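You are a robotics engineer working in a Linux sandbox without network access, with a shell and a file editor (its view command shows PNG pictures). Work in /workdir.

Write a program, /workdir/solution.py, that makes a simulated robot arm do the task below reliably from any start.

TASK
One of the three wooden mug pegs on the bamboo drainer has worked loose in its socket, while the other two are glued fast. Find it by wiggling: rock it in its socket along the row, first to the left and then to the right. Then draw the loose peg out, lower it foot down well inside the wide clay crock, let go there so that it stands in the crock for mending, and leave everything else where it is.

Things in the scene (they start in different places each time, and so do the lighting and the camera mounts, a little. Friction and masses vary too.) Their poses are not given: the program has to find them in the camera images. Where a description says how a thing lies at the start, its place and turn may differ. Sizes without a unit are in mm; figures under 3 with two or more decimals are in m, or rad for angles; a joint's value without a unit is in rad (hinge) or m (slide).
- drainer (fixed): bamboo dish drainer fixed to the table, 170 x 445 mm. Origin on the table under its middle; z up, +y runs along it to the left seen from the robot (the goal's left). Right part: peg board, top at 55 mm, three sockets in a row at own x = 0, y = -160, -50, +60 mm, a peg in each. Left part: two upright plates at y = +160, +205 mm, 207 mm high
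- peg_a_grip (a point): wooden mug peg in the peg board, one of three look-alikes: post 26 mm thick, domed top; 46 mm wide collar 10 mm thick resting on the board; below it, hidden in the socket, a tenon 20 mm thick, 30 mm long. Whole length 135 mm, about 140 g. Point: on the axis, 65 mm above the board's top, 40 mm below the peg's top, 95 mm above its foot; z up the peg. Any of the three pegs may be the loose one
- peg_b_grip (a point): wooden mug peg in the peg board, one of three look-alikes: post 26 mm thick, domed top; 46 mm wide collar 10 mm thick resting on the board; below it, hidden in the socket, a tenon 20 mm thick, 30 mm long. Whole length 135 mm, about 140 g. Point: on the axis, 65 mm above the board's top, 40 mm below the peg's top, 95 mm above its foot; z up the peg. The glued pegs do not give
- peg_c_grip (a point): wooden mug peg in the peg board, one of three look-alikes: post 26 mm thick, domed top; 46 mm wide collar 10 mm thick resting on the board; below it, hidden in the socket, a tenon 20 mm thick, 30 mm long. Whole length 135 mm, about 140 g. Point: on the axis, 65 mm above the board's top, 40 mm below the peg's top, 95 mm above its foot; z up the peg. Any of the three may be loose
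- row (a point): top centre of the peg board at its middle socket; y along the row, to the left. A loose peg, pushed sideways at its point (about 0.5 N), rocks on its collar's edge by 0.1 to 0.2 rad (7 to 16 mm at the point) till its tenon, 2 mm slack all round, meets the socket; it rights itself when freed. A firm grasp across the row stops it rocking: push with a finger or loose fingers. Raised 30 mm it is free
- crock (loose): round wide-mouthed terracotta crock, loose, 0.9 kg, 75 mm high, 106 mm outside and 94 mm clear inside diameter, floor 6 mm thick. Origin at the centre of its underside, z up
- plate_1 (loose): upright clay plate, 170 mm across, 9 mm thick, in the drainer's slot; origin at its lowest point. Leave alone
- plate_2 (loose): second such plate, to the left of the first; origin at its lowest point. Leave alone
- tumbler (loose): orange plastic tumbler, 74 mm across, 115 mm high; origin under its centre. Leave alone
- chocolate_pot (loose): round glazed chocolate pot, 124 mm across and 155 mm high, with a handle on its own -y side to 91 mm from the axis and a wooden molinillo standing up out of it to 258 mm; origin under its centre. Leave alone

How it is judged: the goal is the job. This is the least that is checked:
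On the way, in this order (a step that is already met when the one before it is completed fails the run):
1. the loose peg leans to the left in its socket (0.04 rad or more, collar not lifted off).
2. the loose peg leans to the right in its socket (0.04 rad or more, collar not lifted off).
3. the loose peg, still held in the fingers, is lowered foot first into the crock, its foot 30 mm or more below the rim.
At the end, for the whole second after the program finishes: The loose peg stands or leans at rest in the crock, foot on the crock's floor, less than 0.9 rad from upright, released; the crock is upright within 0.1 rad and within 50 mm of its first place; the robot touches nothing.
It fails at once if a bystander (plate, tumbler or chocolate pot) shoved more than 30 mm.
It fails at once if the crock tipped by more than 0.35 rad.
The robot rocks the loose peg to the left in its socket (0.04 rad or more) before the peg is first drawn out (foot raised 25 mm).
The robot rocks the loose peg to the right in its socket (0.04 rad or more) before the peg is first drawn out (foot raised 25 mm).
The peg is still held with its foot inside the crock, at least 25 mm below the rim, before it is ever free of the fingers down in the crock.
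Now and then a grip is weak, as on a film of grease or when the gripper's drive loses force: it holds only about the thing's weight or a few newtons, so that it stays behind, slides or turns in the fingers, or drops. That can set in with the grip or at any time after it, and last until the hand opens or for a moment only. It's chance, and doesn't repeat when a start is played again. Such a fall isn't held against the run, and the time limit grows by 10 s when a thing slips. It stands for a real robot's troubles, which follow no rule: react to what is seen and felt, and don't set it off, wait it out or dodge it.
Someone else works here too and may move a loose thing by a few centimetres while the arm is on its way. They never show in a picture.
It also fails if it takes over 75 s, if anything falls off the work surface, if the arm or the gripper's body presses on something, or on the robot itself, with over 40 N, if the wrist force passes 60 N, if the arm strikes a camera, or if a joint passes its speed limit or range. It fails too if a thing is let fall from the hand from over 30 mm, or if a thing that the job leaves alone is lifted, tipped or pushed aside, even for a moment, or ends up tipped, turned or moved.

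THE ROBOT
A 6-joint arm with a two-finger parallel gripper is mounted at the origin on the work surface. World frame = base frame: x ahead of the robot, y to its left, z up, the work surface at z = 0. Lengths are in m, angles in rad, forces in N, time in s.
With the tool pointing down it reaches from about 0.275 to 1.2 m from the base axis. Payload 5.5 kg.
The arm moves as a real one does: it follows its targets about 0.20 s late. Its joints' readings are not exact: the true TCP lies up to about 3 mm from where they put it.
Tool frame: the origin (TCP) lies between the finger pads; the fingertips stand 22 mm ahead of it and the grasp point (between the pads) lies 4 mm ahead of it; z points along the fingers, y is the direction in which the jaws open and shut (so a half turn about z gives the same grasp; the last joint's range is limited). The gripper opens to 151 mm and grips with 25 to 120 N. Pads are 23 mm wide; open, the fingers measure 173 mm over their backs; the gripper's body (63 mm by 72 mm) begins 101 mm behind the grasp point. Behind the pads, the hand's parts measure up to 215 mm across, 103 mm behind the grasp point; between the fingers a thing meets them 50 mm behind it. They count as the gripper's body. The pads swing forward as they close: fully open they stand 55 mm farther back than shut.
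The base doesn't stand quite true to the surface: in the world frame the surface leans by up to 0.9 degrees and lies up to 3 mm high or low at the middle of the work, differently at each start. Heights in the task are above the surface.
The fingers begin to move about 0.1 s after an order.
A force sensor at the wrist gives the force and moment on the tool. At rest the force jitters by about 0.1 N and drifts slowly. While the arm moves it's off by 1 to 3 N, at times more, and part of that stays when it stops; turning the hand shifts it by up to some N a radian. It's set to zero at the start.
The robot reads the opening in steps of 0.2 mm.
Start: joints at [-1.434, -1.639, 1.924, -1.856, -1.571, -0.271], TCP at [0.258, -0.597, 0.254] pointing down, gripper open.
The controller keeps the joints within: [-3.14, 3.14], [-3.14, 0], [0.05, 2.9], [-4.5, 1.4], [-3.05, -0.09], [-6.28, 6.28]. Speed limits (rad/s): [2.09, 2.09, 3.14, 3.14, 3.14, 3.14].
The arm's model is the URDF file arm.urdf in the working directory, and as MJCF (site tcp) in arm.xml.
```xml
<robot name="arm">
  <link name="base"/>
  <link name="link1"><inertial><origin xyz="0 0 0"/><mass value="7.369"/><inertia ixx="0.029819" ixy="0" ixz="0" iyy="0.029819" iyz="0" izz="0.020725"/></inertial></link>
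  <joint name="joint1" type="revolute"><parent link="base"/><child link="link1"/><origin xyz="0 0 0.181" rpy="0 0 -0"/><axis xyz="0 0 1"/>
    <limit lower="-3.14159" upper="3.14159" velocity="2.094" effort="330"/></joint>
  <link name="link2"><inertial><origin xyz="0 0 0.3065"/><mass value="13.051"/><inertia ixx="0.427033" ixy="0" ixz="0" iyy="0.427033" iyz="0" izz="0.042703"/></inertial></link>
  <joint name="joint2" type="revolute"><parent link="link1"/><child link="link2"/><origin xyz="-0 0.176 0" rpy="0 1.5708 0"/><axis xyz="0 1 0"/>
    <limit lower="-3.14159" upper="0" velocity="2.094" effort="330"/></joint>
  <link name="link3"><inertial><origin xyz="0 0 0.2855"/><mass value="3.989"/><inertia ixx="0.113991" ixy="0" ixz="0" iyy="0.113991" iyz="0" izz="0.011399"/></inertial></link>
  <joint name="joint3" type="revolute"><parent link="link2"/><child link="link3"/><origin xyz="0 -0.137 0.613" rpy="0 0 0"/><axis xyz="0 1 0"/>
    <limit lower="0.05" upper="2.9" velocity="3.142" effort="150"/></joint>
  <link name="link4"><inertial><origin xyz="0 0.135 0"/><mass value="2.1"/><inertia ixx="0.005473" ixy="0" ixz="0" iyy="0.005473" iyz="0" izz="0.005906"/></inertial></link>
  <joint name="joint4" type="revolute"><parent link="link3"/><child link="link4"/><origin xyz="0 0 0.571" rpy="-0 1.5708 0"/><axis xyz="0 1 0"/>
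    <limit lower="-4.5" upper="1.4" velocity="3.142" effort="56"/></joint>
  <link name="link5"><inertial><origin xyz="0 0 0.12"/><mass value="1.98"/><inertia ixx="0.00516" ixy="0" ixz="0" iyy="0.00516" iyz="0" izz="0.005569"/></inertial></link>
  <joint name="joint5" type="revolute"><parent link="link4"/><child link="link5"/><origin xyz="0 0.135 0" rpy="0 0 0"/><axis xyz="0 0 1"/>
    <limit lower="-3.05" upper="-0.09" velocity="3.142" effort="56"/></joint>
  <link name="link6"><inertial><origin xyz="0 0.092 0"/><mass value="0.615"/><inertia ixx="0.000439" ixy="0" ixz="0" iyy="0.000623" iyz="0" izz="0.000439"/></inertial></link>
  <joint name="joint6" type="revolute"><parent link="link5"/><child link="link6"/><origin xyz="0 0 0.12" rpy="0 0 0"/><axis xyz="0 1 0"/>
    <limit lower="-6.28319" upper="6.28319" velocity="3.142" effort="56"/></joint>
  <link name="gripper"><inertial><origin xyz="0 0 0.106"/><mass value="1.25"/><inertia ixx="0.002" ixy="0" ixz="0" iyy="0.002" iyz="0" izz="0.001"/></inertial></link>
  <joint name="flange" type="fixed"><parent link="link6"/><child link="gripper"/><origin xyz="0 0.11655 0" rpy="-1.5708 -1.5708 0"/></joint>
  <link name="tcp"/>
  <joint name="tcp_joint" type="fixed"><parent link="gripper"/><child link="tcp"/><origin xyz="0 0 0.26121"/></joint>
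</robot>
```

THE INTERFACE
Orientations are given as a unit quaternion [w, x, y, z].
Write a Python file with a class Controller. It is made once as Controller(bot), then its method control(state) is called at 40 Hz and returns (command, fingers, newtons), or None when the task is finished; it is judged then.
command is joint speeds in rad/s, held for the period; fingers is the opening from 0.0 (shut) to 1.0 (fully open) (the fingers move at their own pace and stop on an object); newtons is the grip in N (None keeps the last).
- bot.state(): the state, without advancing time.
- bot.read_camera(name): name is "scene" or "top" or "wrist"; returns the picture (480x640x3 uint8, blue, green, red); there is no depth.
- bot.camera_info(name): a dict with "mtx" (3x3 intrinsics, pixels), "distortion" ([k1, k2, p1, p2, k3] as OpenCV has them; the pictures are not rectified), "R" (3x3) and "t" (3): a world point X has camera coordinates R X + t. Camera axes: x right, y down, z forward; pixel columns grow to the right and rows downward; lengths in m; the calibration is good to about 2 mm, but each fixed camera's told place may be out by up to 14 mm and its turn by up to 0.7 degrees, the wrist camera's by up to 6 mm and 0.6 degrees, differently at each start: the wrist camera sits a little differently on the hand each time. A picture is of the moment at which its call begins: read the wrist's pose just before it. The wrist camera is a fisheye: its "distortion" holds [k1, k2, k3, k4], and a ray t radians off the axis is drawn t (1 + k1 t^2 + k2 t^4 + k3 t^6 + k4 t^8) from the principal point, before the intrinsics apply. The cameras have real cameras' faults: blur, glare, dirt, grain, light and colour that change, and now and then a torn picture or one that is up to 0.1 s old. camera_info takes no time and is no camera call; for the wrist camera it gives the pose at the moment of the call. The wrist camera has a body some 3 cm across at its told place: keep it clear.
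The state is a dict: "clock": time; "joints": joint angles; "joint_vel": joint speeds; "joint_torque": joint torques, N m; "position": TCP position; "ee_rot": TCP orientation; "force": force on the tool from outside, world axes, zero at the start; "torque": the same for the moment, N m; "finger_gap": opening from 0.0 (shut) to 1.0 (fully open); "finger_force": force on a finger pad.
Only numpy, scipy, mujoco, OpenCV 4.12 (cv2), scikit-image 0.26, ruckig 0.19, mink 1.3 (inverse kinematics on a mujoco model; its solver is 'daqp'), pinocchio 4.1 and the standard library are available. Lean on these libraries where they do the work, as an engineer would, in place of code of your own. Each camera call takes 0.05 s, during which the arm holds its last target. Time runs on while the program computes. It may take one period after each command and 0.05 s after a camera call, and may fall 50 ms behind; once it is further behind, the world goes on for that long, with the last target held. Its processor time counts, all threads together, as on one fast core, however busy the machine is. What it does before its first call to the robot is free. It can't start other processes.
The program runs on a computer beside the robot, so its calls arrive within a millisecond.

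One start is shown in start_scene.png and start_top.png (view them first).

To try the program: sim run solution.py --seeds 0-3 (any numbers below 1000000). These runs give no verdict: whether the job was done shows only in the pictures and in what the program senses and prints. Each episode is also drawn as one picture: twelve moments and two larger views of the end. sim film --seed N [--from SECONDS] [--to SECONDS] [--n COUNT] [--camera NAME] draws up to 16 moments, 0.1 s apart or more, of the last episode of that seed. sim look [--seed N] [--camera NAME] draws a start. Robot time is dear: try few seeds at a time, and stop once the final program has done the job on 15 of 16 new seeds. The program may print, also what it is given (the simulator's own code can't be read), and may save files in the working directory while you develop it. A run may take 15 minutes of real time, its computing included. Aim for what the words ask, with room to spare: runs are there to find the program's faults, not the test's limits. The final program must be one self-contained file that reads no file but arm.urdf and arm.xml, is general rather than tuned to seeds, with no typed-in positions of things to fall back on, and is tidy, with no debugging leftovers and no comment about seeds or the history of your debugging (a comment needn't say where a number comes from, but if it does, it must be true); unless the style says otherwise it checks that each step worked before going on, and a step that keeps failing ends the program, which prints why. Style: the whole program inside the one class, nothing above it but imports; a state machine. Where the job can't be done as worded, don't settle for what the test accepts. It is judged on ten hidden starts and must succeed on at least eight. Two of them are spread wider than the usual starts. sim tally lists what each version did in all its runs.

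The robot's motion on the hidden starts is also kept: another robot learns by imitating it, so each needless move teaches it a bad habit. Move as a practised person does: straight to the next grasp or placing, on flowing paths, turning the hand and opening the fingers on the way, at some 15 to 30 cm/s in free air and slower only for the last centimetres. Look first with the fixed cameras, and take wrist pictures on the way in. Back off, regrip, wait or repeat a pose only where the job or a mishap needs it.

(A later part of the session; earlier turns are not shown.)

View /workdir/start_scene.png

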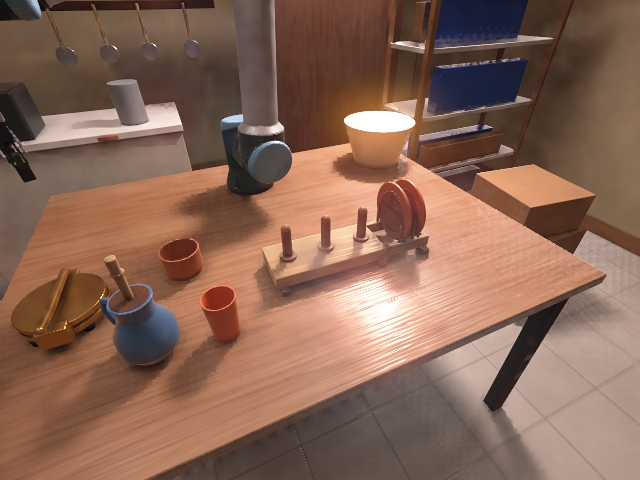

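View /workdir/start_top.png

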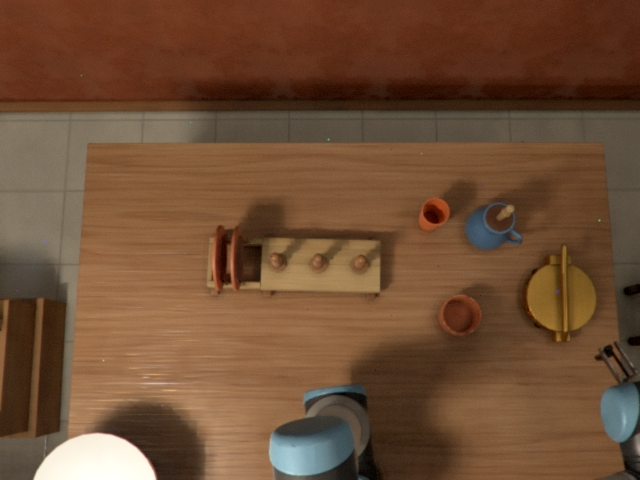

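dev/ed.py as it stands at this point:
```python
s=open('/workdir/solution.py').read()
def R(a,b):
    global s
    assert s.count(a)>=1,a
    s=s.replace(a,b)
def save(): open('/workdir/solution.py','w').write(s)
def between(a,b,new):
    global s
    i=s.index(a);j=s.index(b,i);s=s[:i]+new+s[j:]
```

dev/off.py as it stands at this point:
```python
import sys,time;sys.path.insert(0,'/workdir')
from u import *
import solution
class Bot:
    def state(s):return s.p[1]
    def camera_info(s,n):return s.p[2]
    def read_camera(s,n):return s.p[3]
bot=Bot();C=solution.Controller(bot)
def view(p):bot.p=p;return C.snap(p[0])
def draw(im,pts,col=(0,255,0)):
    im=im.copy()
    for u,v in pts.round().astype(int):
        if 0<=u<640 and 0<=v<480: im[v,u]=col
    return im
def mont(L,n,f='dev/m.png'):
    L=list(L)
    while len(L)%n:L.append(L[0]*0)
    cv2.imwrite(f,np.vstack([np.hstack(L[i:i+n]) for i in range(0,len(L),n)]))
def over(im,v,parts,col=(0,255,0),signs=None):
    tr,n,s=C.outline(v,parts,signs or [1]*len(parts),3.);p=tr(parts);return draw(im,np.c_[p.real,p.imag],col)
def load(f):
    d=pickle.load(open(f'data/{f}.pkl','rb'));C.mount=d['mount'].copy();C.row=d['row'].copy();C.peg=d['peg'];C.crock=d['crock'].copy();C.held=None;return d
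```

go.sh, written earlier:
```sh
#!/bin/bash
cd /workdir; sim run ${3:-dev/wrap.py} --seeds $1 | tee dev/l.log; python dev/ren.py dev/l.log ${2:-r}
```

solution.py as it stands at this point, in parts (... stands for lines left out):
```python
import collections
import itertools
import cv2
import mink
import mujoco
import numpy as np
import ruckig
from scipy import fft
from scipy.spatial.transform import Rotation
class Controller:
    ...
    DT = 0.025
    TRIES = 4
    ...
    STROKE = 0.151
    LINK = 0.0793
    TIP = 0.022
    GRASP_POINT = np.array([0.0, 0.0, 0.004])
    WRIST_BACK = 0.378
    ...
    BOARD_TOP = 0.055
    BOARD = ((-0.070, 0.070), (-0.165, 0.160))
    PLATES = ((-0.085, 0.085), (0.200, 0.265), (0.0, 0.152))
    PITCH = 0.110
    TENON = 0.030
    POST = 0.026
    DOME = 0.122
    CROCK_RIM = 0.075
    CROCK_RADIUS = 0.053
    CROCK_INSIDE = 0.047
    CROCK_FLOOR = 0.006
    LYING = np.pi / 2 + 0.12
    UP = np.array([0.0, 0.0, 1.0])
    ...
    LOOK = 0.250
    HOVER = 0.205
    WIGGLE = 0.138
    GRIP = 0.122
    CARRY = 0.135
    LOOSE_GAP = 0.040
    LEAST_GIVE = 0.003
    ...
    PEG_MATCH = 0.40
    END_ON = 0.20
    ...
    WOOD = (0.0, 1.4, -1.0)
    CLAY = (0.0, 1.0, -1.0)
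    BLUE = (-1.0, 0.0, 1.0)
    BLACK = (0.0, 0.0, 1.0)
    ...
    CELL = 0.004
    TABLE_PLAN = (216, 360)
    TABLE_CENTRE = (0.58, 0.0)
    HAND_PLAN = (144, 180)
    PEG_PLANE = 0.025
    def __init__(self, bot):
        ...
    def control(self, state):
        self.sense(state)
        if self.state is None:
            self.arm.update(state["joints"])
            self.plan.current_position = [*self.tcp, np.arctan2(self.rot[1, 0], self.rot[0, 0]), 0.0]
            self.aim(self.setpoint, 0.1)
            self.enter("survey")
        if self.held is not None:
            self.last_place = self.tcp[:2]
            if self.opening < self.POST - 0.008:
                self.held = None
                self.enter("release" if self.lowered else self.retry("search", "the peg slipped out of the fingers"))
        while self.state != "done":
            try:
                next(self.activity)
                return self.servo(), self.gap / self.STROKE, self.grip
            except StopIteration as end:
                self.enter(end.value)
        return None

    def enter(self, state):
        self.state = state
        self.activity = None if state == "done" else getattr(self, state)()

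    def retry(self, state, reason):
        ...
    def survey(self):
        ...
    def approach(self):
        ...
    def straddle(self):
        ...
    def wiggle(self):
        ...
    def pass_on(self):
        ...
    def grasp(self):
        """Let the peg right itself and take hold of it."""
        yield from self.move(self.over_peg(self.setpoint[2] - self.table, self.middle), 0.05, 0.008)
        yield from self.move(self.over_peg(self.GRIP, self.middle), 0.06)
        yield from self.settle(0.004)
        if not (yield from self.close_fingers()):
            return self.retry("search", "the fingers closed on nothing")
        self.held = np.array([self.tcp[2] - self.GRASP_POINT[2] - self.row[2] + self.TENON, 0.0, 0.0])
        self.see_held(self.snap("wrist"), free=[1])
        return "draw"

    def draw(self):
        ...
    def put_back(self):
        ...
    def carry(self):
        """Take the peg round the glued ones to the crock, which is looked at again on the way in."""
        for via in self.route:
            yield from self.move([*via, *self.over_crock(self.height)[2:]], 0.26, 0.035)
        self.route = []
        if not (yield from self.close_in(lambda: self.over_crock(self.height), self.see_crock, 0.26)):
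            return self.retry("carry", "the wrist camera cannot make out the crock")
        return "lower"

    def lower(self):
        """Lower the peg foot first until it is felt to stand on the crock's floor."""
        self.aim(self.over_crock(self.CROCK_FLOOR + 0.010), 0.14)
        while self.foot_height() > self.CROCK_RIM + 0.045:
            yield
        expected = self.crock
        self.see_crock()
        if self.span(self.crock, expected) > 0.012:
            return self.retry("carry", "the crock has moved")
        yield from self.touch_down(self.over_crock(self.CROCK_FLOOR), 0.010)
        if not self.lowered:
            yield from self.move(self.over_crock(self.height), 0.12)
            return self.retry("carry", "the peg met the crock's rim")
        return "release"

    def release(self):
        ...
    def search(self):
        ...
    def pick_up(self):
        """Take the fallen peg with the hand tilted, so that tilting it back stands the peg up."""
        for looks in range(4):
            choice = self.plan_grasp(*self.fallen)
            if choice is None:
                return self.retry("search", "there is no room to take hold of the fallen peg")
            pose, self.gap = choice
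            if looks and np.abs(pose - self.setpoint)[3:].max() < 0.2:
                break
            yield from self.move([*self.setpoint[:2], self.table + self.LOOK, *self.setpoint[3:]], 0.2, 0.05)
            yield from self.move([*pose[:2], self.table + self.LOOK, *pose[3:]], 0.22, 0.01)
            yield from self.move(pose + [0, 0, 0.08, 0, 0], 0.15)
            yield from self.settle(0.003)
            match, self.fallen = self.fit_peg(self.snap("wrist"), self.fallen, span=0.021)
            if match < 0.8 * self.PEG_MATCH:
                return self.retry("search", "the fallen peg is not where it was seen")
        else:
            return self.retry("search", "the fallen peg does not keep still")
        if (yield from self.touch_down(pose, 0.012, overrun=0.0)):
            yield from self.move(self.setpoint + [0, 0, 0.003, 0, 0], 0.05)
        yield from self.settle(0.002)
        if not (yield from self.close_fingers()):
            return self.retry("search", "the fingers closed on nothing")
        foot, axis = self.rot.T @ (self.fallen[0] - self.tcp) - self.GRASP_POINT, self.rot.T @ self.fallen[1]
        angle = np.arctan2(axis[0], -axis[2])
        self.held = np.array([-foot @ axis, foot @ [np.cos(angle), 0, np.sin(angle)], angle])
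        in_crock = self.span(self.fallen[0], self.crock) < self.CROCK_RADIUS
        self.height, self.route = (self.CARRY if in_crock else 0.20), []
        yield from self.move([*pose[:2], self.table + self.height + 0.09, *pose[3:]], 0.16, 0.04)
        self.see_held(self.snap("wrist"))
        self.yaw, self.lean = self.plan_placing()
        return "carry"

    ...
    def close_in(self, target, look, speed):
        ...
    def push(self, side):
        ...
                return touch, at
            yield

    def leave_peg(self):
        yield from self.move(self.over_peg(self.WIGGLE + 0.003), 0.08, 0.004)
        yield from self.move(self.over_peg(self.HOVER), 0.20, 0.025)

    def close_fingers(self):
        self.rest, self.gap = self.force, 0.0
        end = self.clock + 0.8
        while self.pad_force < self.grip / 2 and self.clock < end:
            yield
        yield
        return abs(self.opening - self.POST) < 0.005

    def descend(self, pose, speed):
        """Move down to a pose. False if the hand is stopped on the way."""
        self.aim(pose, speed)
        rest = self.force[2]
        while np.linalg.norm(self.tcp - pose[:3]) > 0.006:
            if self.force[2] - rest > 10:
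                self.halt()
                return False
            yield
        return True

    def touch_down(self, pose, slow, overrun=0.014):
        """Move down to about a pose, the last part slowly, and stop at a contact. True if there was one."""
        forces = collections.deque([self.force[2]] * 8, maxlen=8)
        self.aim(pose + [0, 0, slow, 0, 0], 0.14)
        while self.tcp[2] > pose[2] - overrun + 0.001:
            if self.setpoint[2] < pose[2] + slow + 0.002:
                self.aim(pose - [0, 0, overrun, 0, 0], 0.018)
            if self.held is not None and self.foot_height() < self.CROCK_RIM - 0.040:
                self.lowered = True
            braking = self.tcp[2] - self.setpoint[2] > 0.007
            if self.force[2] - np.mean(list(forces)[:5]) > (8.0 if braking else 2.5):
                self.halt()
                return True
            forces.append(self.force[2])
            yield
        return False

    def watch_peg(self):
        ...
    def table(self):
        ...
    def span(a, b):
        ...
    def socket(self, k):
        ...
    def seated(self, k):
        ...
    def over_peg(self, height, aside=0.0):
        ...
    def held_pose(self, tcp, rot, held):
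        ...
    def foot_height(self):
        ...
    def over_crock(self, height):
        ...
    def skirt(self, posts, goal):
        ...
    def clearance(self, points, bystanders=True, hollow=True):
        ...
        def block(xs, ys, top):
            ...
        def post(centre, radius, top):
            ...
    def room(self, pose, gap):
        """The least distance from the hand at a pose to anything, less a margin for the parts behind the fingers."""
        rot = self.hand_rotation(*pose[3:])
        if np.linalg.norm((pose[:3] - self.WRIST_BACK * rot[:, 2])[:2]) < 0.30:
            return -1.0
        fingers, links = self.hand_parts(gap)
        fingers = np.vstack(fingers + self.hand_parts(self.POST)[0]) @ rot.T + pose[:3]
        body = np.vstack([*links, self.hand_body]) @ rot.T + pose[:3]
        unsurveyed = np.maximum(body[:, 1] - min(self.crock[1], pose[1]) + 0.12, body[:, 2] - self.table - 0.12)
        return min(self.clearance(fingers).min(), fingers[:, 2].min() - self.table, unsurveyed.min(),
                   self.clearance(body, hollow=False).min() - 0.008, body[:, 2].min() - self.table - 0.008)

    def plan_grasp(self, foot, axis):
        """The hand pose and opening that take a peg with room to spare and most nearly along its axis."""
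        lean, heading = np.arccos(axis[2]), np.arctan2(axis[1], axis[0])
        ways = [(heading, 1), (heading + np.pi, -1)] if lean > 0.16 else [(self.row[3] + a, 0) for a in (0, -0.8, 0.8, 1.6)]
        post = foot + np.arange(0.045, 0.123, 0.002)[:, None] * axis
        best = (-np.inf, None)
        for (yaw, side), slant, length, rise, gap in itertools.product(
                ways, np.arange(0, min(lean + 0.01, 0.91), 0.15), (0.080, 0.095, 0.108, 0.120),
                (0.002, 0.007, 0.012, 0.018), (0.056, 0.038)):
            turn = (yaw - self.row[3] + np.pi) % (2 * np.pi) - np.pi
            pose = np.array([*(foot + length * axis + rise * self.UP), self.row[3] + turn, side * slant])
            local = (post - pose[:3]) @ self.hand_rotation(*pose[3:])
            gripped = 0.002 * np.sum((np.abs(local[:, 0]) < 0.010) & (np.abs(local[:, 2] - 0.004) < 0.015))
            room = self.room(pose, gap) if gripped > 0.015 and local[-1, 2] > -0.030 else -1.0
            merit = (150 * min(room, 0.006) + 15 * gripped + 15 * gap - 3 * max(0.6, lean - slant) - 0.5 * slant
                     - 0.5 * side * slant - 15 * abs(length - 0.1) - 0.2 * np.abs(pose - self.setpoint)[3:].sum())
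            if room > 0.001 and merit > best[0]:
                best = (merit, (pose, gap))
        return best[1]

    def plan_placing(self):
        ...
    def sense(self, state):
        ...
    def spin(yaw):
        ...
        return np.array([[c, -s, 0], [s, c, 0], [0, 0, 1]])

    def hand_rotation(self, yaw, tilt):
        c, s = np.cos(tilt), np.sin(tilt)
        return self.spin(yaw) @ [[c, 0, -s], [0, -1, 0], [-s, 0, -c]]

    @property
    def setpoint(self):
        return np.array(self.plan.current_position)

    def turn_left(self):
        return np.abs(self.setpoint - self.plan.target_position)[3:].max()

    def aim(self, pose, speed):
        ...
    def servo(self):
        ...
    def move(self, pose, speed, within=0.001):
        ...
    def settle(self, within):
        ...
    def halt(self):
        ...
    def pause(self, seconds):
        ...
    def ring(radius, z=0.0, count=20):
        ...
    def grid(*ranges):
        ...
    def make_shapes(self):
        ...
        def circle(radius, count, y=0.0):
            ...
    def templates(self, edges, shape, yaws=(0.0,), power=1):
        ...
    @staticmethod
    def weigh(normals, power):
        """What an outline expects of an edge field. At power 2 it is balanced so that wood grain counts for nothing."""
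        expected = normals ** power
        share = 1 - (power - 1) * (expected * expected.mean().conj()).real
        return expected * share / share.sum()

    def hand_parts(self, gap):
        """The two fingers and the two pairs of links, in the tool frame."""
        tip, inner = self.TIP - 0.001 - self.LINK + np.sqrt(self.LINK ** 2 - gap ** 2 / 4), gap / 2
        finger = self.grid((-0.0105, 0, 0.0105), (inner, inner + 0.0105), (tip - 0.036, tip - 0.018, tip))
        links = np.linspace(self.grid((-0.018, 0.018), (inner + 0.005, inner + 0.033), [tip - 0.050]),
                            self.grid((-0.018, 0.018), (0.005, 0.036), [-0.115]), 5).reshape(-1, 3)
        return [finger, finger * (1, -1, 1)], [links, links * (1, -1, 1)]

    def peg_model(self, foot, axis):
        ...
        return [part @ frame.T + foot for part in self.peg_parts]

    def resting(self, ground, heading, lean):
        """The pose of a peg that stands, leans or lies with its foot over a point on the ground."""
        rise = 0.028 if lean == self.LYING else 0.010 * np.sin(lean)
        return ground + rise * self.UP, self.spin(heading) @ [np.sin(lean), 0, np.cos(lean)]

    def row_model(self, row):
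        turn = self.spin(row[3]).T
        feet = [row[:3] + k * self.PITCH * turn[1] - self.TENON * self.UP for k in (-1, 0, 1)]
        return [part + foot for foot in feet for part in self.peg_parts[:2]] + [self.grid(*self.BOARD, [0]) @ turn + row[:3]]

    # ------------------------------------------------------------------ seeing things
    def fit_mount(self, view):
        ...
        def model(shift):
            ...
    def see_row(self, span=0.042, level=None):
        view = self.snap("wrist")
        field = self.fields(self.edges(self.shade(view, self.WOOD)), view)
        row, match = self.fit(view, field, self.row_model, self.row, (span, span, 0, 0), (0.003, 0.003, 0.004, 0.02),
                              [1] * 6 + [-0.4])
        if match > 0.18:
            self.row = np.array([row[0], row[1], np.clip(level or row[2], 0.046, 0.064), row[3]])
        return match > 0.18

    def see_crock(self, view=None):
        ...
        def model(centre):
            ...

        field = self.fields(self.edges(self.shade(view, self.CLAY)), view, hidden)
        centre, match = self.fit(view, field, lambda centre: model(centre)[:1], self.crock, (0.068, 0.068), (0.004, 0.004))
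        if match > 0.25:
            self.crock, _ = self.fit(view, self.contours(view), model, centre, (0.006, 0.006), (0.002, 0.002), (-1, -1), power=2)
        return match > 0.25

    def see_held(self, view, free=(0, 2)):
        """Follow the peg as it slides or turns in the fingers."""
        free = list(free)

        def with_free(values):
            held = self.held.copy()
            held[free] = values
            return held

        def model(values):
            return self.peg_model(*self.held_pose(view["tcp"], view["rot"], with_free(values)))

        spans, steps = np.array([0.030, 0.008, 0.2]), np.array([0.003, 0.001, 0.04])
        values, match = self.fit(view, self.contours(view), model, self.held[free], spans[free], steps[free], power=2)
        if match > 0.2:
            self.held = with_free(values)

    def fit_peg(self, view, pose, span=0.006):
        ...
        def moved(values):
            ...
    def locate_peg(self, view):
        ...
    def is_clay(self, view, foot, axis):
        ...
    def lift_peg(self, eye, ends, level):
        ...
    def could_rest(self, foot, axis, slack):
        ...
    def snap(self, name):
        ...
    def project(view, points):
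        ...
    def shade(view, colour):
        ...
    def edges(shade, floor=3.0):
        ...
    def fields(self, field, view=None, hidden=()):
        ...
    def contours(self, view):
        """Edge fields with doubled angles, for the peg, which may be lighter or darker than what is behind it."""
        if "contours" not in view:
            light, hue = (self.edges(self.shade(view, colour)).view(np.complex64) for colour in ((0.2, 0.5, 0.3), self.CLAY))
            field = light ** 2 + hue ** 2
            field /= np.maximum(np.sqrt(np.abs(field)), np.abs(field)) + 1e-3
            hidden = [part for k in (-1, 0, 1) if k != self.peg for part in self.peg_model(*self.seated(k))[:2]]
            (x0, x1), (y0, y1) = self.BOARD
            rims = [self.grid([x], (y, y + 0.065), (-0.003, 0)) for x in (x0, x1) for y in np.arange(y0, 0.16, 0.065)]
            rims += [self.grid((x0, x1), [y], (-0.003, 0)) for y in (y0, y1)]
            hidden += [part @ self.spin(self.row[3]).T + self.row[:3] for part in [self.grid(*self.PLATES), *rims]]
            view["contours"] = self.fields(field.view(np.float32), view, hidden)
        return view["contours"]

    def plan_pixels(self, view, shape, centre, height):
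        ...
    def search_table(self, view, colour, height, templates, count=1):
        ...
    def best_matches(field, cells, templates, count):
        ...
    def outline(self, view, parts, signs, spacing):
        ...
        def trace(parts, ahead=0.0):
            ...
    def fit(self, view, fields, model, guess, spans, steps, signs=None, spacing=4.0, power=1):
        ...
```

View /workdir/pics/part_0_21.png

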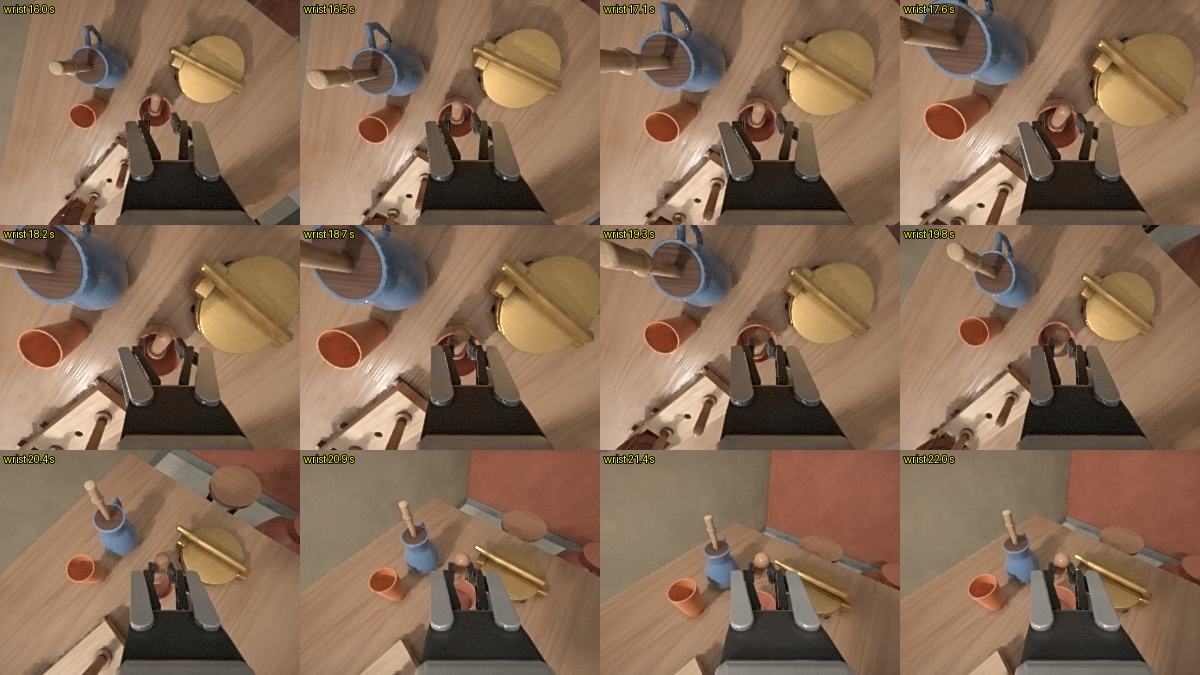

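```bash
cd /workdir/dev; python - <<'E'
from ed import R,save,between
between("    def close_fingers(self):","    def descend",'''    def close_fingers(self):
        """Close on the peg, backing the hand off by as much as the pads swing forward. True if the peg is held."""
        self.rest, start, gap = self.force, np.array(self.plan.target_position), self.gap
        while self.gap > self.POST + 0.004:
            self.gap -= 0.0016
            self.aim(self.advanced(start, self.reach(gap) - self.reach(self.gap)), 0.05)
            yield
        self.gap, end = 0.0, self.clock + 0.8
        while self.pad_force < self.grip / 2 and self.clock < end:
            yield
        yield
        return abs(self.opening - self.POST) < 0.005

''')
R('''    def hand_parts(self, gap):
        """The two fingers and the two pairs of links, in the tool frame."""
        tip, inner = self.TIP - 0.001 - self.LINK + np.sqrt(self.LINK ** 2 - gap ** 2 / 4), gap / 2
''','''    def reach(self, gap):
        """How far the fingertips stand ahead of the TCP at an opening."""
        return self.TIP - self.LINK + np.sqrt(self.LINK ** 2 - gap ** 2 / 4)

    def hand_parts(self, gap):
        """The two fingers and the two pairs of links, in the tool frame."""
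        tip, inner = self.reach(gap) - 0.001, gap / 2
''')
R('''    @property
    def setpoint(self):''','''    def advanced(self, pose, distance):
        return np.array([*(pose[:3] + distance * self.hand_rotation(*pose[3:])[:, 2]), *pose[3:]])

    @property
    def setpoint(self):''')
R('''        fingers = np.vstack(fingers + self.hand_parts(self.POST)[0]) @ rot.T + pose[:3]
        body = np.vstack([*links, self.hand_body]) @ rot.T + pose[:3]
''','''        shut = np.vstack(self.hand_parts(self.POST)[0]) @ rot.T + pose[:3]
        tcp = self.advanced(pose, self.reach(self.POST) - self.reach(gap))[:3]
        fingers = np.vstack([shut, np.vstack(fingers) @ rot.T + tcp])
        body = np.vstack([*links, self.hand_body]) @ rot.T + tcp
''')
R("        if (yield from self.touch_down(pose, 0.012, overrun=0.0)):","        if (yield from self.touch_down(self.advanced(pose, self.reach(self.POST) - self.reach(self.gap)), 0.012, overrun=0.0)):")
R('''            if self.held is not None and self.foot_height() < self.CROCK_RIM - 0.040:
                self.lowered = True
            braking = self.tcp[2] - self.setpoint[2] > 0.007
            if self.force[2] - np.mean(list(forces)[:5]) > (8.0 if braking else 2.5):
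''','''            if self.held is not None and self.pad_force > 0.05 and self.foot_height() < self.CROCK_RIM - 0.040:
                self.lowered = True
            creeping = self.tcp[2] < pose[2] + slow + 0.003
            if self.force[2] - np.mean(list(forces)[:5]) > (2.5 if creeping else 8.0):
''')
R('''            return self.retry("carry", "the crock has moved")
''','''            return self.retry("carry", "the crock has moved")
        if (yield from self.descend(self.over_crock(self.CROCK_FLOOR + 0.010), 0.14, within=0.045)):
            self.see_held(self.snap("wrist"))
            yield from self.touch_down(self.over_crock(self.CROCK_FLOOR), 0.010)
''')
R('''        yield from self.touch_down(self.over_crock(self.CROCK_FLOOR), 0.010)
        if not self.lowered''','''        if not self.lowered''')
R("def descend(self, pose, speed):","def descend(self, pose, speed, within=0.006):");R("while np.linalg.norm(self.tcp - pose[:3]) > 0.006:","while self.tcp[2] > pose[2] + within:")
R("- 0.5 * side * slant - 15","- 0.6 * side - 15")
R('''        if not (yield from self.close_in(lambda: self.over_crock(self.height), self.see_crock, 0.26)):
''','''        if self.over_crock(self.height)[4] < -0.3:
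            # Tilted this way the hand hides the crock, which was seen while searching for the peg
            yield from self.move(self.over_crock(self.height), 0.26, 0.005)
        elif not (yield from self.close_in(lambda: self.over_crock(self.height), self.see_crock, 0.26)):
''')
R('''        values, match = self.fit(view, self.contours(view), model, self.held[free], spans[free], steps[free], power=2)
        if match > 0.2:
''','''        values, match = self.fit(view, self.contours(view), model, self.held[free], spans[free], steps[free], power=2)
        if match > 0.3 and self.pad_force > 0.05:
''')
R("np.array([0.030, 0.008, 0.2])","np.array([0.030, 0.004, 0.16])")
between('''            hidden = [part for k in (-1, 0, 1) if k != self.peg''','''        return view["contours"]''','''            hidden = self.drainer_parts() if self.held is None else []
            view["contours"] = self.fields(field.view(np.float32), view, hidden)
''')
R('''    def row_model(self, row):''','''    def drainer_parts(self):
        """What could be taken for the loose peg: the glued pegs, the plates and the board's edges."""
        (x0, x1), (y0, y1) = self.BOARD
        edges = [self.grid([x], (y, y + 0.065), (-0.003, 0)) for x in (x0, x1) for y in np.linspace(y0, y1 - 0.065, 5)]
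        edges += [self.grid((x0, x1), [y], (-0.003, 0)) for y in (y0, y1)]
        glued = [part for k in (-1, 0, 1) if k != self.peg for part in self.peg_model(*self.seated(k))[:2]]
        return glued + [part @ self.spin(self.row[3]).T + self.row[:3] for part in [self.grid(*self.PLATES), *edges]]

    def row_model(self, row):''')
R('''        self.see_held(self.snap("wrist"), free=[1])
''','''        view = self.snap("wrist")
        self.see_held(view, free=[1])
        self.see_held(view)
''')
R('''        while self.state != "done":
''','''        if self.clock > self.deadline:
            print(f"Giving up: the step '{self.state}' does not come to an end.")
            return None
        while self.state != "done":
''')
R("        self.state = state\n","        self.state, self.deadline = state, self.clock + 25.0\n")
save()
E
cd ..; cat > dev/d2.py <<'E'
from off import *
for f in 'r11 r12 r13 r14 f15 f16 f17 f18 f19 f20 f22'.split():
  d=load(f);W=[p for p in d['pics'] if p[4] in('grasp','draw','carry','lower')];C.held=np.array([.0935,0,0]);o=[]
  fit=C.fit
  def rec(*a,**k): r=fit(*a,**k);C.m=r[1];return r
  C.fit=rec
  v=view(W[0]);C.see_held(v,[1]);o.append('off %.1f'%(C.held[1]*1e3))
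  for w in W[:5]:
    if w[1]['finger_force']<1 or w[1]['clock']>W[0][1]['clock']+5:break
    C.see_held(view(w));o.append('%.1f/%.2f(%.2f)'%(C.held[0]*1e3,C.held[2],C.m))
  C.fit=fit;print(f,*o)
E
export OMP_NUM_THREADS=1 OPENBLAS_NUM_THREADS=1; python dev/d2.py
```

```text
r11 off -0.5 93.5/0.00(0.35) 93.9/-0.01(0.35) 93.9/-0.01(0.40) 93.9/-0.01(0.40) 93.9/-0.01(0.44)
r12 off -2.8 93.5/-0.01(0.44) 93.9/-0.02(0.46) 93.5/-0.01(0.43) 94.2/-0.01(0.48) 93.5/-0.01(0.50)
r13 off -1.8 93.5/0.00(0.44) 93.5/0.00(0.40) 93.5/-0.01(0.37) 93.5/0.00(0.45) 93.5/0.01(0.48)
r14 off -3.1 93.5/-0.01(0.44) 92.8/-0.01(0.38) 92.0/-0.01(0.34) 94.2/-0.01(0.50) 93.9/-0.01(0.48)
f15 off -0.6 93.5/0.01(0.51) 93.5/0.00(0.49)
f16 off -3.0 93.5/0.00(0.40) 93.1/0.01(0.38)
f17 off 0.0 90.1/-0.00(0.33) 91.2/-0.00(0.43)
f18 off 0.0 87.9/0.01(0.33) 88.6/-0.01(0.37) 90.1/-0.02(0.46) 89.8/-0.01(0.49)
f19 off 0.0 87.5/0.00(0.35) 88.2/-0.01(0.40)
f20 off -1.1 92.4/-0.01(0.42) 92.0/-0.02(0.43) 92.0/-0.02(0.42)
f22 off -1.6 91.2/-0.01(0.44) 91.2/0.00(0.42)
```

```bash
cd /workdir/dev; python - <<'E'
from ed import R,save,between
R('''        view = self.snap("wrist")
        self.see_held(view, free=[1])
        self.see_held(view)
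''','''        self.see_held(self.snap("wrist"), free=[1], least=0.2)
''')
R("def see_held(self, view, free=(0, 2)):","def see_held(self, view, free=(0, 2), least=0.3):")
R("if match > 0.3 and self.pad_force","if match > least and self.pad_force")
R("self.over_crock(self.CROCK_FLOOR), 0.010)","self.over_crock(self.CROCK_FLOOR), 0.011)");R("self.CROCK_FLOOR + 0.010","self.CROCK_FLOOR + 0.011")
save()
E
cd ..; sed -i 's/C.see_held(v,\[1\])/C.see_held(v,[1],.2)/' dev/d2.py; export OMP_NUM_THREADS=1 OPENBLAS_NUM_THREADS=1; python dev/d2.py
cat > dev/slip.py <<'E'
import sys
sys.path.insert(0,'/workdir');sys.path.insert(0,'/workdir/dev')
import numpy as np,os,wrap
class Controller(wrap.Controller):
    """Fault injection: the first grip does not hold; in the second the peg is lost just out of the socket."""
    n=0;prev=None;t1=None
    def hook(s,st,r):
        if r is None: return r
        if s.state=='draw' and s.prev!='draw': s.n+=1
        s.prev=s.state
        if s.n==1 and s.state in('draw','put_back') and r[1]==0: return r[0],.0262/.151,r[2]
        if s.n==2 and s.t1 is None and s.tcp[2]>s.table+s.GRIP+.012: s.t1=st['clock'];print('INJECT')
        if s.t1 is not None and st['clock']-s.t1<.15: return r[0],.028/.151,r[2]
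        return r
E
F='row \[|push|drawn|wiggle|pass_on|survey|approach|printed'
dev/go.sh 23-24 f dev/slip.py | grep -v -E "$F" | cut -c1-170;  dev/go.sh 19-21,25-27 f dev/drop.py | grep -v -E "$F|straddle|crock True|held \[" | cut -c1-170
```

```text
r11 off -0.5 93.5/0.00(0.35) 93.9/-0.01(0.35) 93.9/-0.01(0.40) 93.9/-0.01(0.40) 93.9/-0.01(0.44)
r12 off -2.8 93.5/-0.01(0.44) 93.9/-0.02(0.46) 93.5/-0.01(0.43) 94.2/-0.01(0.48) 93.5/-0.01(0.50)
r13 off -1.8 93.5/0.00(0.44) 93.5/0.00(0.40) 93.5/-0.01(0.37) 93.5/0.00(0.45) 93.5/0.01(0.48)
r14 off -3.1 93.5/-0.01(0.44) 92.8/-0.01(0.38) 92.0/-0.01(0.34) 94.2/-0.01(0.50) 93.9/-0.01(0.48)
f15 off -0.6 93.5/0.01(0.51) 93.5/0.00(0.49)
f16 off -3.0 93.5/0.00(0.40) 93.1/0.01(0.38)
f17 off -0.9 94.2/-0.07(0.35) 93.5/-0.01(0.42)
f18 off 4.0 85.6/-0.06(0.31) 79.6/0.02(0.35) 82.2/0.03(0.44) 81.9/0.04(0.49)
f19 off -1.5 90.5/-0.02(0.35) 90.9/-0.03(0.42)
f20 off -1.1 92.4/-0.01(0.42) 92.0/-0.02(0.43) 92.0/-0.02(0.42)
f22 off -1.6 91.2/-0.01(0.44) 91.2/0.00(0.42)
seed 23: stopped at 19.29 s: the force at the wrist passed 60 N (19.29 s, 0.22 s of it while the program computed)
  peaks (forces smoothed over 0.04 s; joint_speed as a share of its limit): {'wrist_N': 61.65, 'joint_speed': 0.31}
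      >2.97 straddle
      >7.42 grasp
        8.59 held [0.0942 0.     0.    ] 0.39 pad 29.9
      >8.59 draw
        9.07 held [ 0.1107  0.     -0.005 ] 0.56 pad 0.1
    9.1 s: the grip is weak.
      >9.07 put_back
        touch False -13.2 mm
        fit_peg (np.float64(0.6042681266558007), (array([0.5227, 0.0369, 0.018 ]), array([-0.0225,  0.0075,  0.9997])))
      >12.49 grasp
        13.29 held [ 0.0939 -0.0003  0.    ] 0.42 pad 29.9
      >13.29 draw
    INJECT
        13.77 held [ 0.0906 -0.0003 -0.01  ] 0.5 pad 29.9
      >13.84 carry
        14.84 held [ 0.0906 -0.0003 -0.01  ] 0.09 pad 47.3
        14.84 crock True [ 0.5426 -0.2614] 0.66
        15.24 held [ 0.0906 -0.0003 -0.01  ] 0.04 pad 47.2
        15.24 crock True [ 0.5429 -0.2771] 0.6
        15.69 held [ 0.0906 -0.0003 -0.01  ] 0.15 pad 47.2
        15.69 crock True [ 0.5401 -0.2569] 0.53
        16.22 held [ 0.0906 -0.0003 -0.01  ] 0.14 pad 47.2
        16.22 crock True [ 0.5404 -0.2564] 0.53
      >16.22 lower
        16.62 held [ 0.0906 -0.0003 -0.01  ] 0.16 pad 47.2
        16.62 crock True [ 0.5329 -0.2529] 0.38
    17.0 s: the peg met the crock's rim.
        17.02 held [ 0.0906 -0.0003 -0.01  ] 0.12 pad 30.4
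        17.02 crock True [ 0.5406 -0.2584] 0.48
      >17.02 carry
        17.09 held [ 0.0906 -0.0003 -0.01  ] 0.17 pad 30.4
        17.09 crock True [ 0.5401 -0.2579] 0.5
      >17.09 lower
        17.49 held [ 0.0906 -0.0003 -0.01  ] 0.07 pad 30.4
        17.49 crock True [ 0.5411 -0.2584] 0.5
    18.3 s: the peg met the crock's rim.
        18.29 held [ 0.0906 -0.0003 -0.01  ] 0.17 pad 29.3
        18.29 crock True [ 0.5399 -0.2579] 0.49
      >18.29 carry
        18.37 held [ 0.0906 -0.0003 -0.01  ] 0.19 pad 29.3
        18.37 crock True [ 0.5401 -0.2581] 0.49
      >18.37 lower
        18.77 held [ 0.0906 -0.0003 -0.01  ] 0.18 pad 29.3
        18.77 crock True [ 0.5401 -0.2579] 0.5
        19.19 held [ 0.0906 -0.0003 -0.01  ] 0.19 pad 29.3
        touch True 48.7 mm
seed 24: ran (26.17 s, 0.15 s of it while the program computed)
  peaks (forces smoothed over 0.04 s; joint_speed as a share of its limit): {'wrist_N': 22.99, 'joint_speed': 0.27}
      >2.62 straddle
    3.6 s: a finger struck the peg.
      >3.67 straddle
      >6.15 straddle
      >8.72 straddle
      >13.22 grasp
        14.43 held [ 0.0941 -0.0008  0.    ] 0.39 pad 29.8
      >14.43 draw
        14.90 held [ 0.1106 -0.0008 -0.02  ] 0.46 pad 0.1
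    14.9 s: the grip is weak.
      >14.90 put_back
        touch False -13.2 mm
        fit_peg (np.float64(0.5362428032672975), (array([0.6125, 0.1177, 0.022 ]), array([-0.03  , -0.0225,  0.9993])))
      >18.32 grasp
        19.12 held [ 0.094  -0.0011  0.    ] 0.37 pad 29.9
      >19.12 draw
    INJECT
        19.60 held [ 0.0917 -0.0011 -0.02  ] 0.45 pad 29.9
      >19.70 carry
        21.00 held [ 0.1304 -0.0011  0.    ] 0.44 pad 31.4
        21.00 crock True [ 0.4176 -0.19  ] 0.44
        21.38 held [ 0.1307 -0.0011  0.    ] 0.48 pad 31.4
        21.38 crock True [ 0.4166 -0.19  ] 0.38
        21.43 held [ 0.1307 -0.0011  0.    ] 0.49 pad 31.4
        21.43 crock True [ 0.4161 -0.1923] 0.42
      >21.38 lower
        22.38 held [ 0.1311 -0.0011  0.005 ] 0.52 pad 31.4
        touch True -3.8 mm
      >23.77 release
        fit_peg (np.float64(0.7754450951658614), (array([ 0.4175, -0.1889, -0.0008]), array([ 0.005 , -0.015 ,  0.9999])))
    Done: the left peg was loose and stands in the crock.
      >24.82 done
    /workdir/data/g27778.pkl
2 run
seed 19: ran (35.2 s, 1.0 s of it while the program computed)
  peaks (forces smoothed over 0.04 s; joint_speed as a share of its limit): {'wrist_N': 14.43, 'joint_speed': 0.48}
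      >12.82 grasp
      >14.03 draw
      >14.50 carry
    INJECT at [0.3893 0.2014 0.206 ] 0.8084231879140621
    15.8 s: the peg slipped out of the fingers.
      >15.80 search
        17.30 locate (np.float64(0.550018994309325), (array([ 0.3263, -0.134 ,  0.0205]), array([ 0.128 ,  0.9845, -0.1196])))
        17.60 locate (np.float64(0.5576748187510584), (array([ 0.3252, -0.1342,  0.0205]), array([ 0.1556,  0.9807, -0.1183])))
        plan_grasp (array([ 0.34  , -0.041 ,  0.0213, -1.7281, -0.45  ]), 0.056)
      >17.60 pick_up
        fit_peg (np.float64(0.6610925970587572), (array([ 0.3246, -0.1312,  0.0205]), array([ 0.1482,  0.9819, -0.1183])))
        plan_grasp (array([ 0.3364, -0.0527,  0.023 , -1.7206, -0.45  ]), 0.056)
        touch False 0.9 mm
        plan_placing (np.float64(-2.970573225354567), np.float64(-0.3))
      >24.57 carry
      >26.57 lower
        touch True 4.6 mm
      >28.84 release
        fit_peg (np.float64(0.47978622553252015), (array([ 0.4428, -0.2902,  0.0031]), array([0.362 , 0.0638, 0.93  ])))
      >30.19 search
        33.22 locate (np.float64(0.6218107768532927), (array([ 0.4406, -0.2916,  0.0035]), array([0.5191, 0.1053, 0.8482])))
        33.53 locate (np.float64(0.6059448654300544), (array([ 0.4414, -0.2913,  0.0035]), array([0.5127, 0.1041, 0.8522])))
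    Done: the loose peg is at rest in the crock.
      >33.53 done
    /workdir/data/g31012.pkl
seed 20: ran (24.37 s, 0.75 s of it while the program computed)
  peaks (forces smoothed over 0.04 s; joint_speed as a share of its limit): {'wrist_N': 17.26, 'joint_speed': 0.32}
      >9.62 grasp
      >10.82 draw
      >11.40 carry
    INJECT at [ 0.4165 -0.2271  0.2229] 0.15486681781246825
      >13.25 lower
    13.3 s: the peg slipped out of the fingers.
      >13.32 search
        14.20 locate (np.float64(0.6925087514605957), (array([ 0.3884, -0.2736,  0.0045]), array([-0.4379, -0.1667,  0.8834])))
        14.50 locate (np.float64(0.6536409753218994), (array([ 0.3916, -0.2739,  0.0045]), array([-0.4813, -0.1644,  0.861 ])))
        plan_grasp (array([ 0.3396, -0.2916,  0.0995,  0.3291, -0.    ]), 0.056)
      >14.50 pick_up
        fit_peg (np.float64(0.6657518005280172), (array([ 0.3893, -0.2757,  0.0045]), array([-0.4347, -0.1541,  0.8873])))
        plan_grasp (array([ 0.348 , -0.2903,  0.0958,  0.3408, -0.    ]), 0.056)
        touch True 1.4 mm
        plan_placing (np.float64(0.34078533140220474), np.float64(-0.0))
      >19.52 carry
      >20.05 lower
        touch True 4.7 mm
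      >21.85 release
        fit_peg (np.float64(0.6366666126156194), (array([ 0.3893, -0.2751,  0.0042]), array([-0.0071,  0.0075,  0.9999])))
    Done: the middle peg was loose and stands in the crock.
      >23.02 done
    /workdir/data/g31008.pkl
seed 21: ran (44.25 s, 2.52 s of it while the program computed)
  peaks (forces smoothed over 0.04 s; joint_speed as a share of its limit): {'wrist_N': 26.56, 'joint_speed': 0.39}
    3.4 s: a finger struck the peg.
      >10.80 grasp
      >12.00 draw
      >12.57 carry
    INJECT at [ 0.4837 -0.3357  0.2286] 0.08188123424658
      >14.35 lower
    14.7 s: the peg slipped out of the fingers.
      >14.70 search
        15.90 locate (np.float64(0.6610018569808952), (array([ 0.5008, -0.3693,  0.0075]), array([ 0.4554, -0.026 ,  0.8899])))
        16.22 locate (np.float64(0.6442766559154854), (array([ 0.5003, -0.369 ,  0.0075]), array([ 0.4613, -0.0332,  0.8866])))
        plan_grasp (array([ 0.5441, -0.3722,  0.1037, -3.2134, -0.    ]), 0.056)
      >16.22 pick_up
        fit_peg (np.float64(0.6669712459948113), (array([ 0.503 , -0.3674,  0.0075]), array([ 0.4942, -0.04  ,  0.8684])))
        plan_grasp None
    20.1 s: there is no room to take hold of the fallen peg.
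      >20.14 search
        23.56 locate (np.float64(0.6047850487347097), (array([ 0.4997, -0.3694,  0.0075]), array([ 0.4544, -0.0237,  0.8905])))
        23.88 locate (np.float64(0.6293133556720067), (array([ 0.4991, -0.369 ,  0.0075]), array([ 0.4613, -0.0363,  0.8865])))
        plan_grasp (array([ 0.543 , -0.3724,  0.1097, -3.22  , -0.    ]), 0.056)
      >23.88 pick_up
        fit_peg (np.float64(0.651373802835392), (array([ 0.5035, -0.3675,  0.0075]), array([ 0.4746, -0.036 ,  0.8795])))
        plan_grasp None
    27.6 s: there is no room to take hold of the fallen peg.
      >27.62 search
        31.06 locate (np.float64(0.6039505485360546), (array([ 0.4985, -0.3682,  0.0075]), array([ 0.4675, -0.0389,  0.8832])))
        31.39 locate (np.float64(0.5801879162071586), (array([ 0.4987, -0.3693,  0.0075]), array([ 0.4678, -0.0285,  0.8834])))
        plan_grasp (array([ 0.5432, -0.372 ,  0.1034, -3.2025, -0.    ]), 0.056)
      >31.39 pick_up
        fit_peg (np.float64(0.6419167322032338), (array([ 0.5031, -0.3677,  0.0075]), array([ 0.4876, -0.0357,  0.8723])))
        plan_grasp None
    35.4 s: there is no room to take hold of the fallen peg.
      >35.35 search
        38.75 locate (np.float64(0.6406719126209834), (array([ 0.4991, -0.3687,  0.0075]), array([ 0.4614, -0.0327,  0.8866])))
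        39.06 locate (np.float64(0.5790878196229595), (array([ 0.4987, -0.369 ,  0.0075]), array([ 0.468, -0.036,  0.883])))
        plan_grasp (array([ 0.5432, -0.3724,  0.1094, -3.2184, -0.    ]), 0.056)
      >39.06 pick_up
        fit_peg (np.float64(0.6303807743257152), (array([ 0.5027, -0.3675,  0.0075]), array([ 0.4877, -0.0356,  0.8723])))
        plan_grasp None
    Giving up after 4 tries: there is no room to take hold of the fallen peg.
      >42.75 done
    /workdir/data/g31011.pkl
seed 25: ran (18.15 s, 1.57 s of it while the program computed)
  peaks (forces smoothed over 0.04 s; joint_speed as a share of its limit): {'wrist_N': 14.25, 'joint_speed': 0.25}
      >9.57 grasp
      >10.77 draw
      >11.34 carry
    INJECT at [ 0.5568 -0.3097  0.2271] 0.15299667911855575
      >12.92 lower
    13.2 s: the peg slipped out of the fingers.
      >13.17 search
        14.27 locate (np.float64(0.6209423312247352), (array([ 0.5502, -0.3535,  0.0075]), array([ 0.0167, -0.1819,  0.9832])))
        14.58 locate (np.float64(0.623030451295571), (array([ 0.5506, -0.3532,  0.0075]), array([ 0.0167, -0.1829,  0.983 ])))
        plan_grasp None
    14.6 s: there is no room to take hold of the fallen peg.
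        15.15 locate (np.float64(0.6339807407391647), (array([ 0.5502, -0.3535,  0.0075]), array([ 0.0163, -0.1842,  0.9827])))
        15.47 locate (np.float64(0.6494164588363347), (array([ 0.5504, -0.3534,  0.0075]), array([ 0.0118, -0.1878,  0.9821])))
        plan_grasp None
    15.5 s: there is no room to take hold of the fallen peg.
        15.61 locate (np.float64(0.6481313568258098), (array([ 0.5504, -0.3535,  0.0075]), array([ 0.0118, -0.1878,  0.9821])))
        15.93 locate (np.float64(0.6514093565246541), (array([ 0.5506, -0.3536,  0.0075]), array([ 0.0118, -0.1878,  0.9821])))
        plan_grasp None
    15.9 s: there is no room to take hold of the fallen peg.
        16.17 locate (np.float64(0.6480514302317661), (array([ 0.5506, -0.3531,  0.0075]), array([ 0.0118, -0.1946,  0.9808])))
        16.48 locate (np.float64(0.6428403235268502), (array([ 0.5505, -0.3528,  0.0075]), array([ 0.0118, -0.1945,  0.9808])))
        plan_grasp None
    Giving up after 4 tries: there is no room to take hold of the fallen peg.
      >16.48 done
    /workdir/data/g31010.pkl
seed 26: ran (25.98 s, 0.88 s of it while the program computed)
  peaks (forces smoothed over 0.04 s; joint_speed as a share of its limit): {'wrist_N': 27.68, 'joint_speed': 0.35}
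      >9.59 grasp
      >10.77 draw
      >11.34 carry
    INJECT at [ 0.4171 -0.139   0.2221] 0.1199259384612883
      >12.49 lower
    12.9 s: the peg slipped out of the fingers.
      >12.87 search
        14.09 locate (np.float64(0.34782420427852456), (array([ 0.4292, -0.1903,  0.005 ]), array([-0.1676,  0.4653,  0.8692])))
        14.44 locate (np.float64(0.31427421465147193), (array([ 0.4201, -0.1341,  0.005 ]), array([-0.3532, -0.0631,  0.9334])))
        15.78 locate (np.float64(0.5803875260491025), (array([ 0.3936, -0.1642,  0.005 ]), array([-0.3731, -0.0517,  0.9264])))
        16.09 locate (np.float64(0.5722136175639885), (array([ 0.3911, -0.1626,  0.005 ]), array([-0.3112, -0.1008,  0.945 ])))
        plan_grasp (array([ 0.3616, -0.1721,  0.1018,  0.3132, -0.    ]), 0.056)
      >16.09 pick_up
        fit_peg (np.float64(0.5805294087560855), (array([ 0.3917, -0.1639,  0.005 ]), array([-0.3882, -0.12  ,  0.9137])))
        plan_grasp (array([ 0.3548, -0.1753,  0.0988,  0.2998, -0.    ]), 0.056)
        touch False 1.0 mm
        plan_placing (np.float64(0.29983433912853164), np.float64(-0.0))
      >20.86 carry
      >21.48 lower
        touch True 2.5 mm
      >23.41 release
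        fit_peg (np.float64(0.5258501099434933), (array([ 0.3963, -0.1635,  0.0025]), array([ 0.0073, -0.0002,  1.    ])))
    Done: the middle peg was loose and stands in the crock.
      >24.63 done
    /workdir/data/g2081.pkl
seed 27: ran (24.81 s, 0.58 s of it while the program computed)
  peaks (forces smoothed over 0.04 s; joint_speed as a share of its limit): {'wrist_N': 8.68, 'joint_speed': 0.49}
      >7.38 grasp
      >8.57 draw
      >9.15 carry
    INJECT at [0.458  0.0054 0.2118] 0.7888705780186659
    10.2 s: the peg slipped out of the fingers.
      >10.20 search
        11.70 locate (np.float64(0.6376963705306179), (array([ 0.4836, -0.0868,  0.0245]), array([ 0.219 , -0.9685, -0.1186])))
        12.02 locate (np.float64(0.6218089064970154), (array([ 0.4823, -0.0871,  0.0245]), array([ 0.2424, -0.9628, -0.1197])))
        plan_grasp (array([ 0.5053, -0.1785,  0.0251,  1.8175, -0.45  ]), 0.056)
      >12.02 pick_up
        fit_peg (np.float64(0.5816241377219152), (array([ 0.4827, -0.0862,  0.0245]), array([ 0.2352, -0.9646, -0.1197])))
        plan_grasp (array([ 0.5051, -0.1778,  0.0251,  1.8099, -0.45  ]), 0.056)
        touch False 1.0 mm
        plan_placing (np.float64(1.8099340423863652), np.float64(-0.3))
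      >19.41 carry
        21.83 crock False [ 0.555 -0.385] 0.12
        21.93 crock False [ 0.555 -0.385] 0.12
        22.01 crock False [ 0.555 -0.385] 0.12
        22.08 crock False [ 0.555 -0.385] 0.11
    22.2 s: the wrist camera cannot make out the crock.
        22.16 crock False [ 0.555 -0.385] 0.12
        22.23 crock False [ 0.555 -0.385] 0.1
        22.31 crock False [ 0.555 -0.385] 0.09
        22.38 crock False [ 0.555 -0.385] 0.09
        22.46 crock False [ 0.555 -0.385] 0.13
        22.53 crock False [ 0.555 -0.385] 0.13
    22.6 s: the wrist camera cannot make out the crock.
        22.61 crock False [ 0.555 -0.385] 0.13
        22.68 crock False [ 0.555 -0.385] 0.12
        22.76 crock False [ 0.555 -0.385] 0.08
        22.83 crock False [ 0.555 -0.385] 0.09
        22.91 crock False [ 0.555 -0.385] 0.09
        22.98 crock False [ 0.555 -0.385] 0.09
    23.1 s: the wrist camera cannot make out the crock.
        23.06 crock False [ 0.555 -0.385] 0.09
        23.13 crock False [ 0.555 -0.385] 0.08
        23.21 crock False [ 0.555 -0.385] 0.09
        23.28 crock False [ 0.555 -0.385] 0.08
        23.36 crock False [ 0.555 -0.385] 0.09
        23.43 crock False [ 0.555 -0.385] 0.09
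    Giving up after 4 tries: the wrist camera cannot make out the crock.
      >23.51 done
    /workdir/data/g3147.pkl
6 run
```

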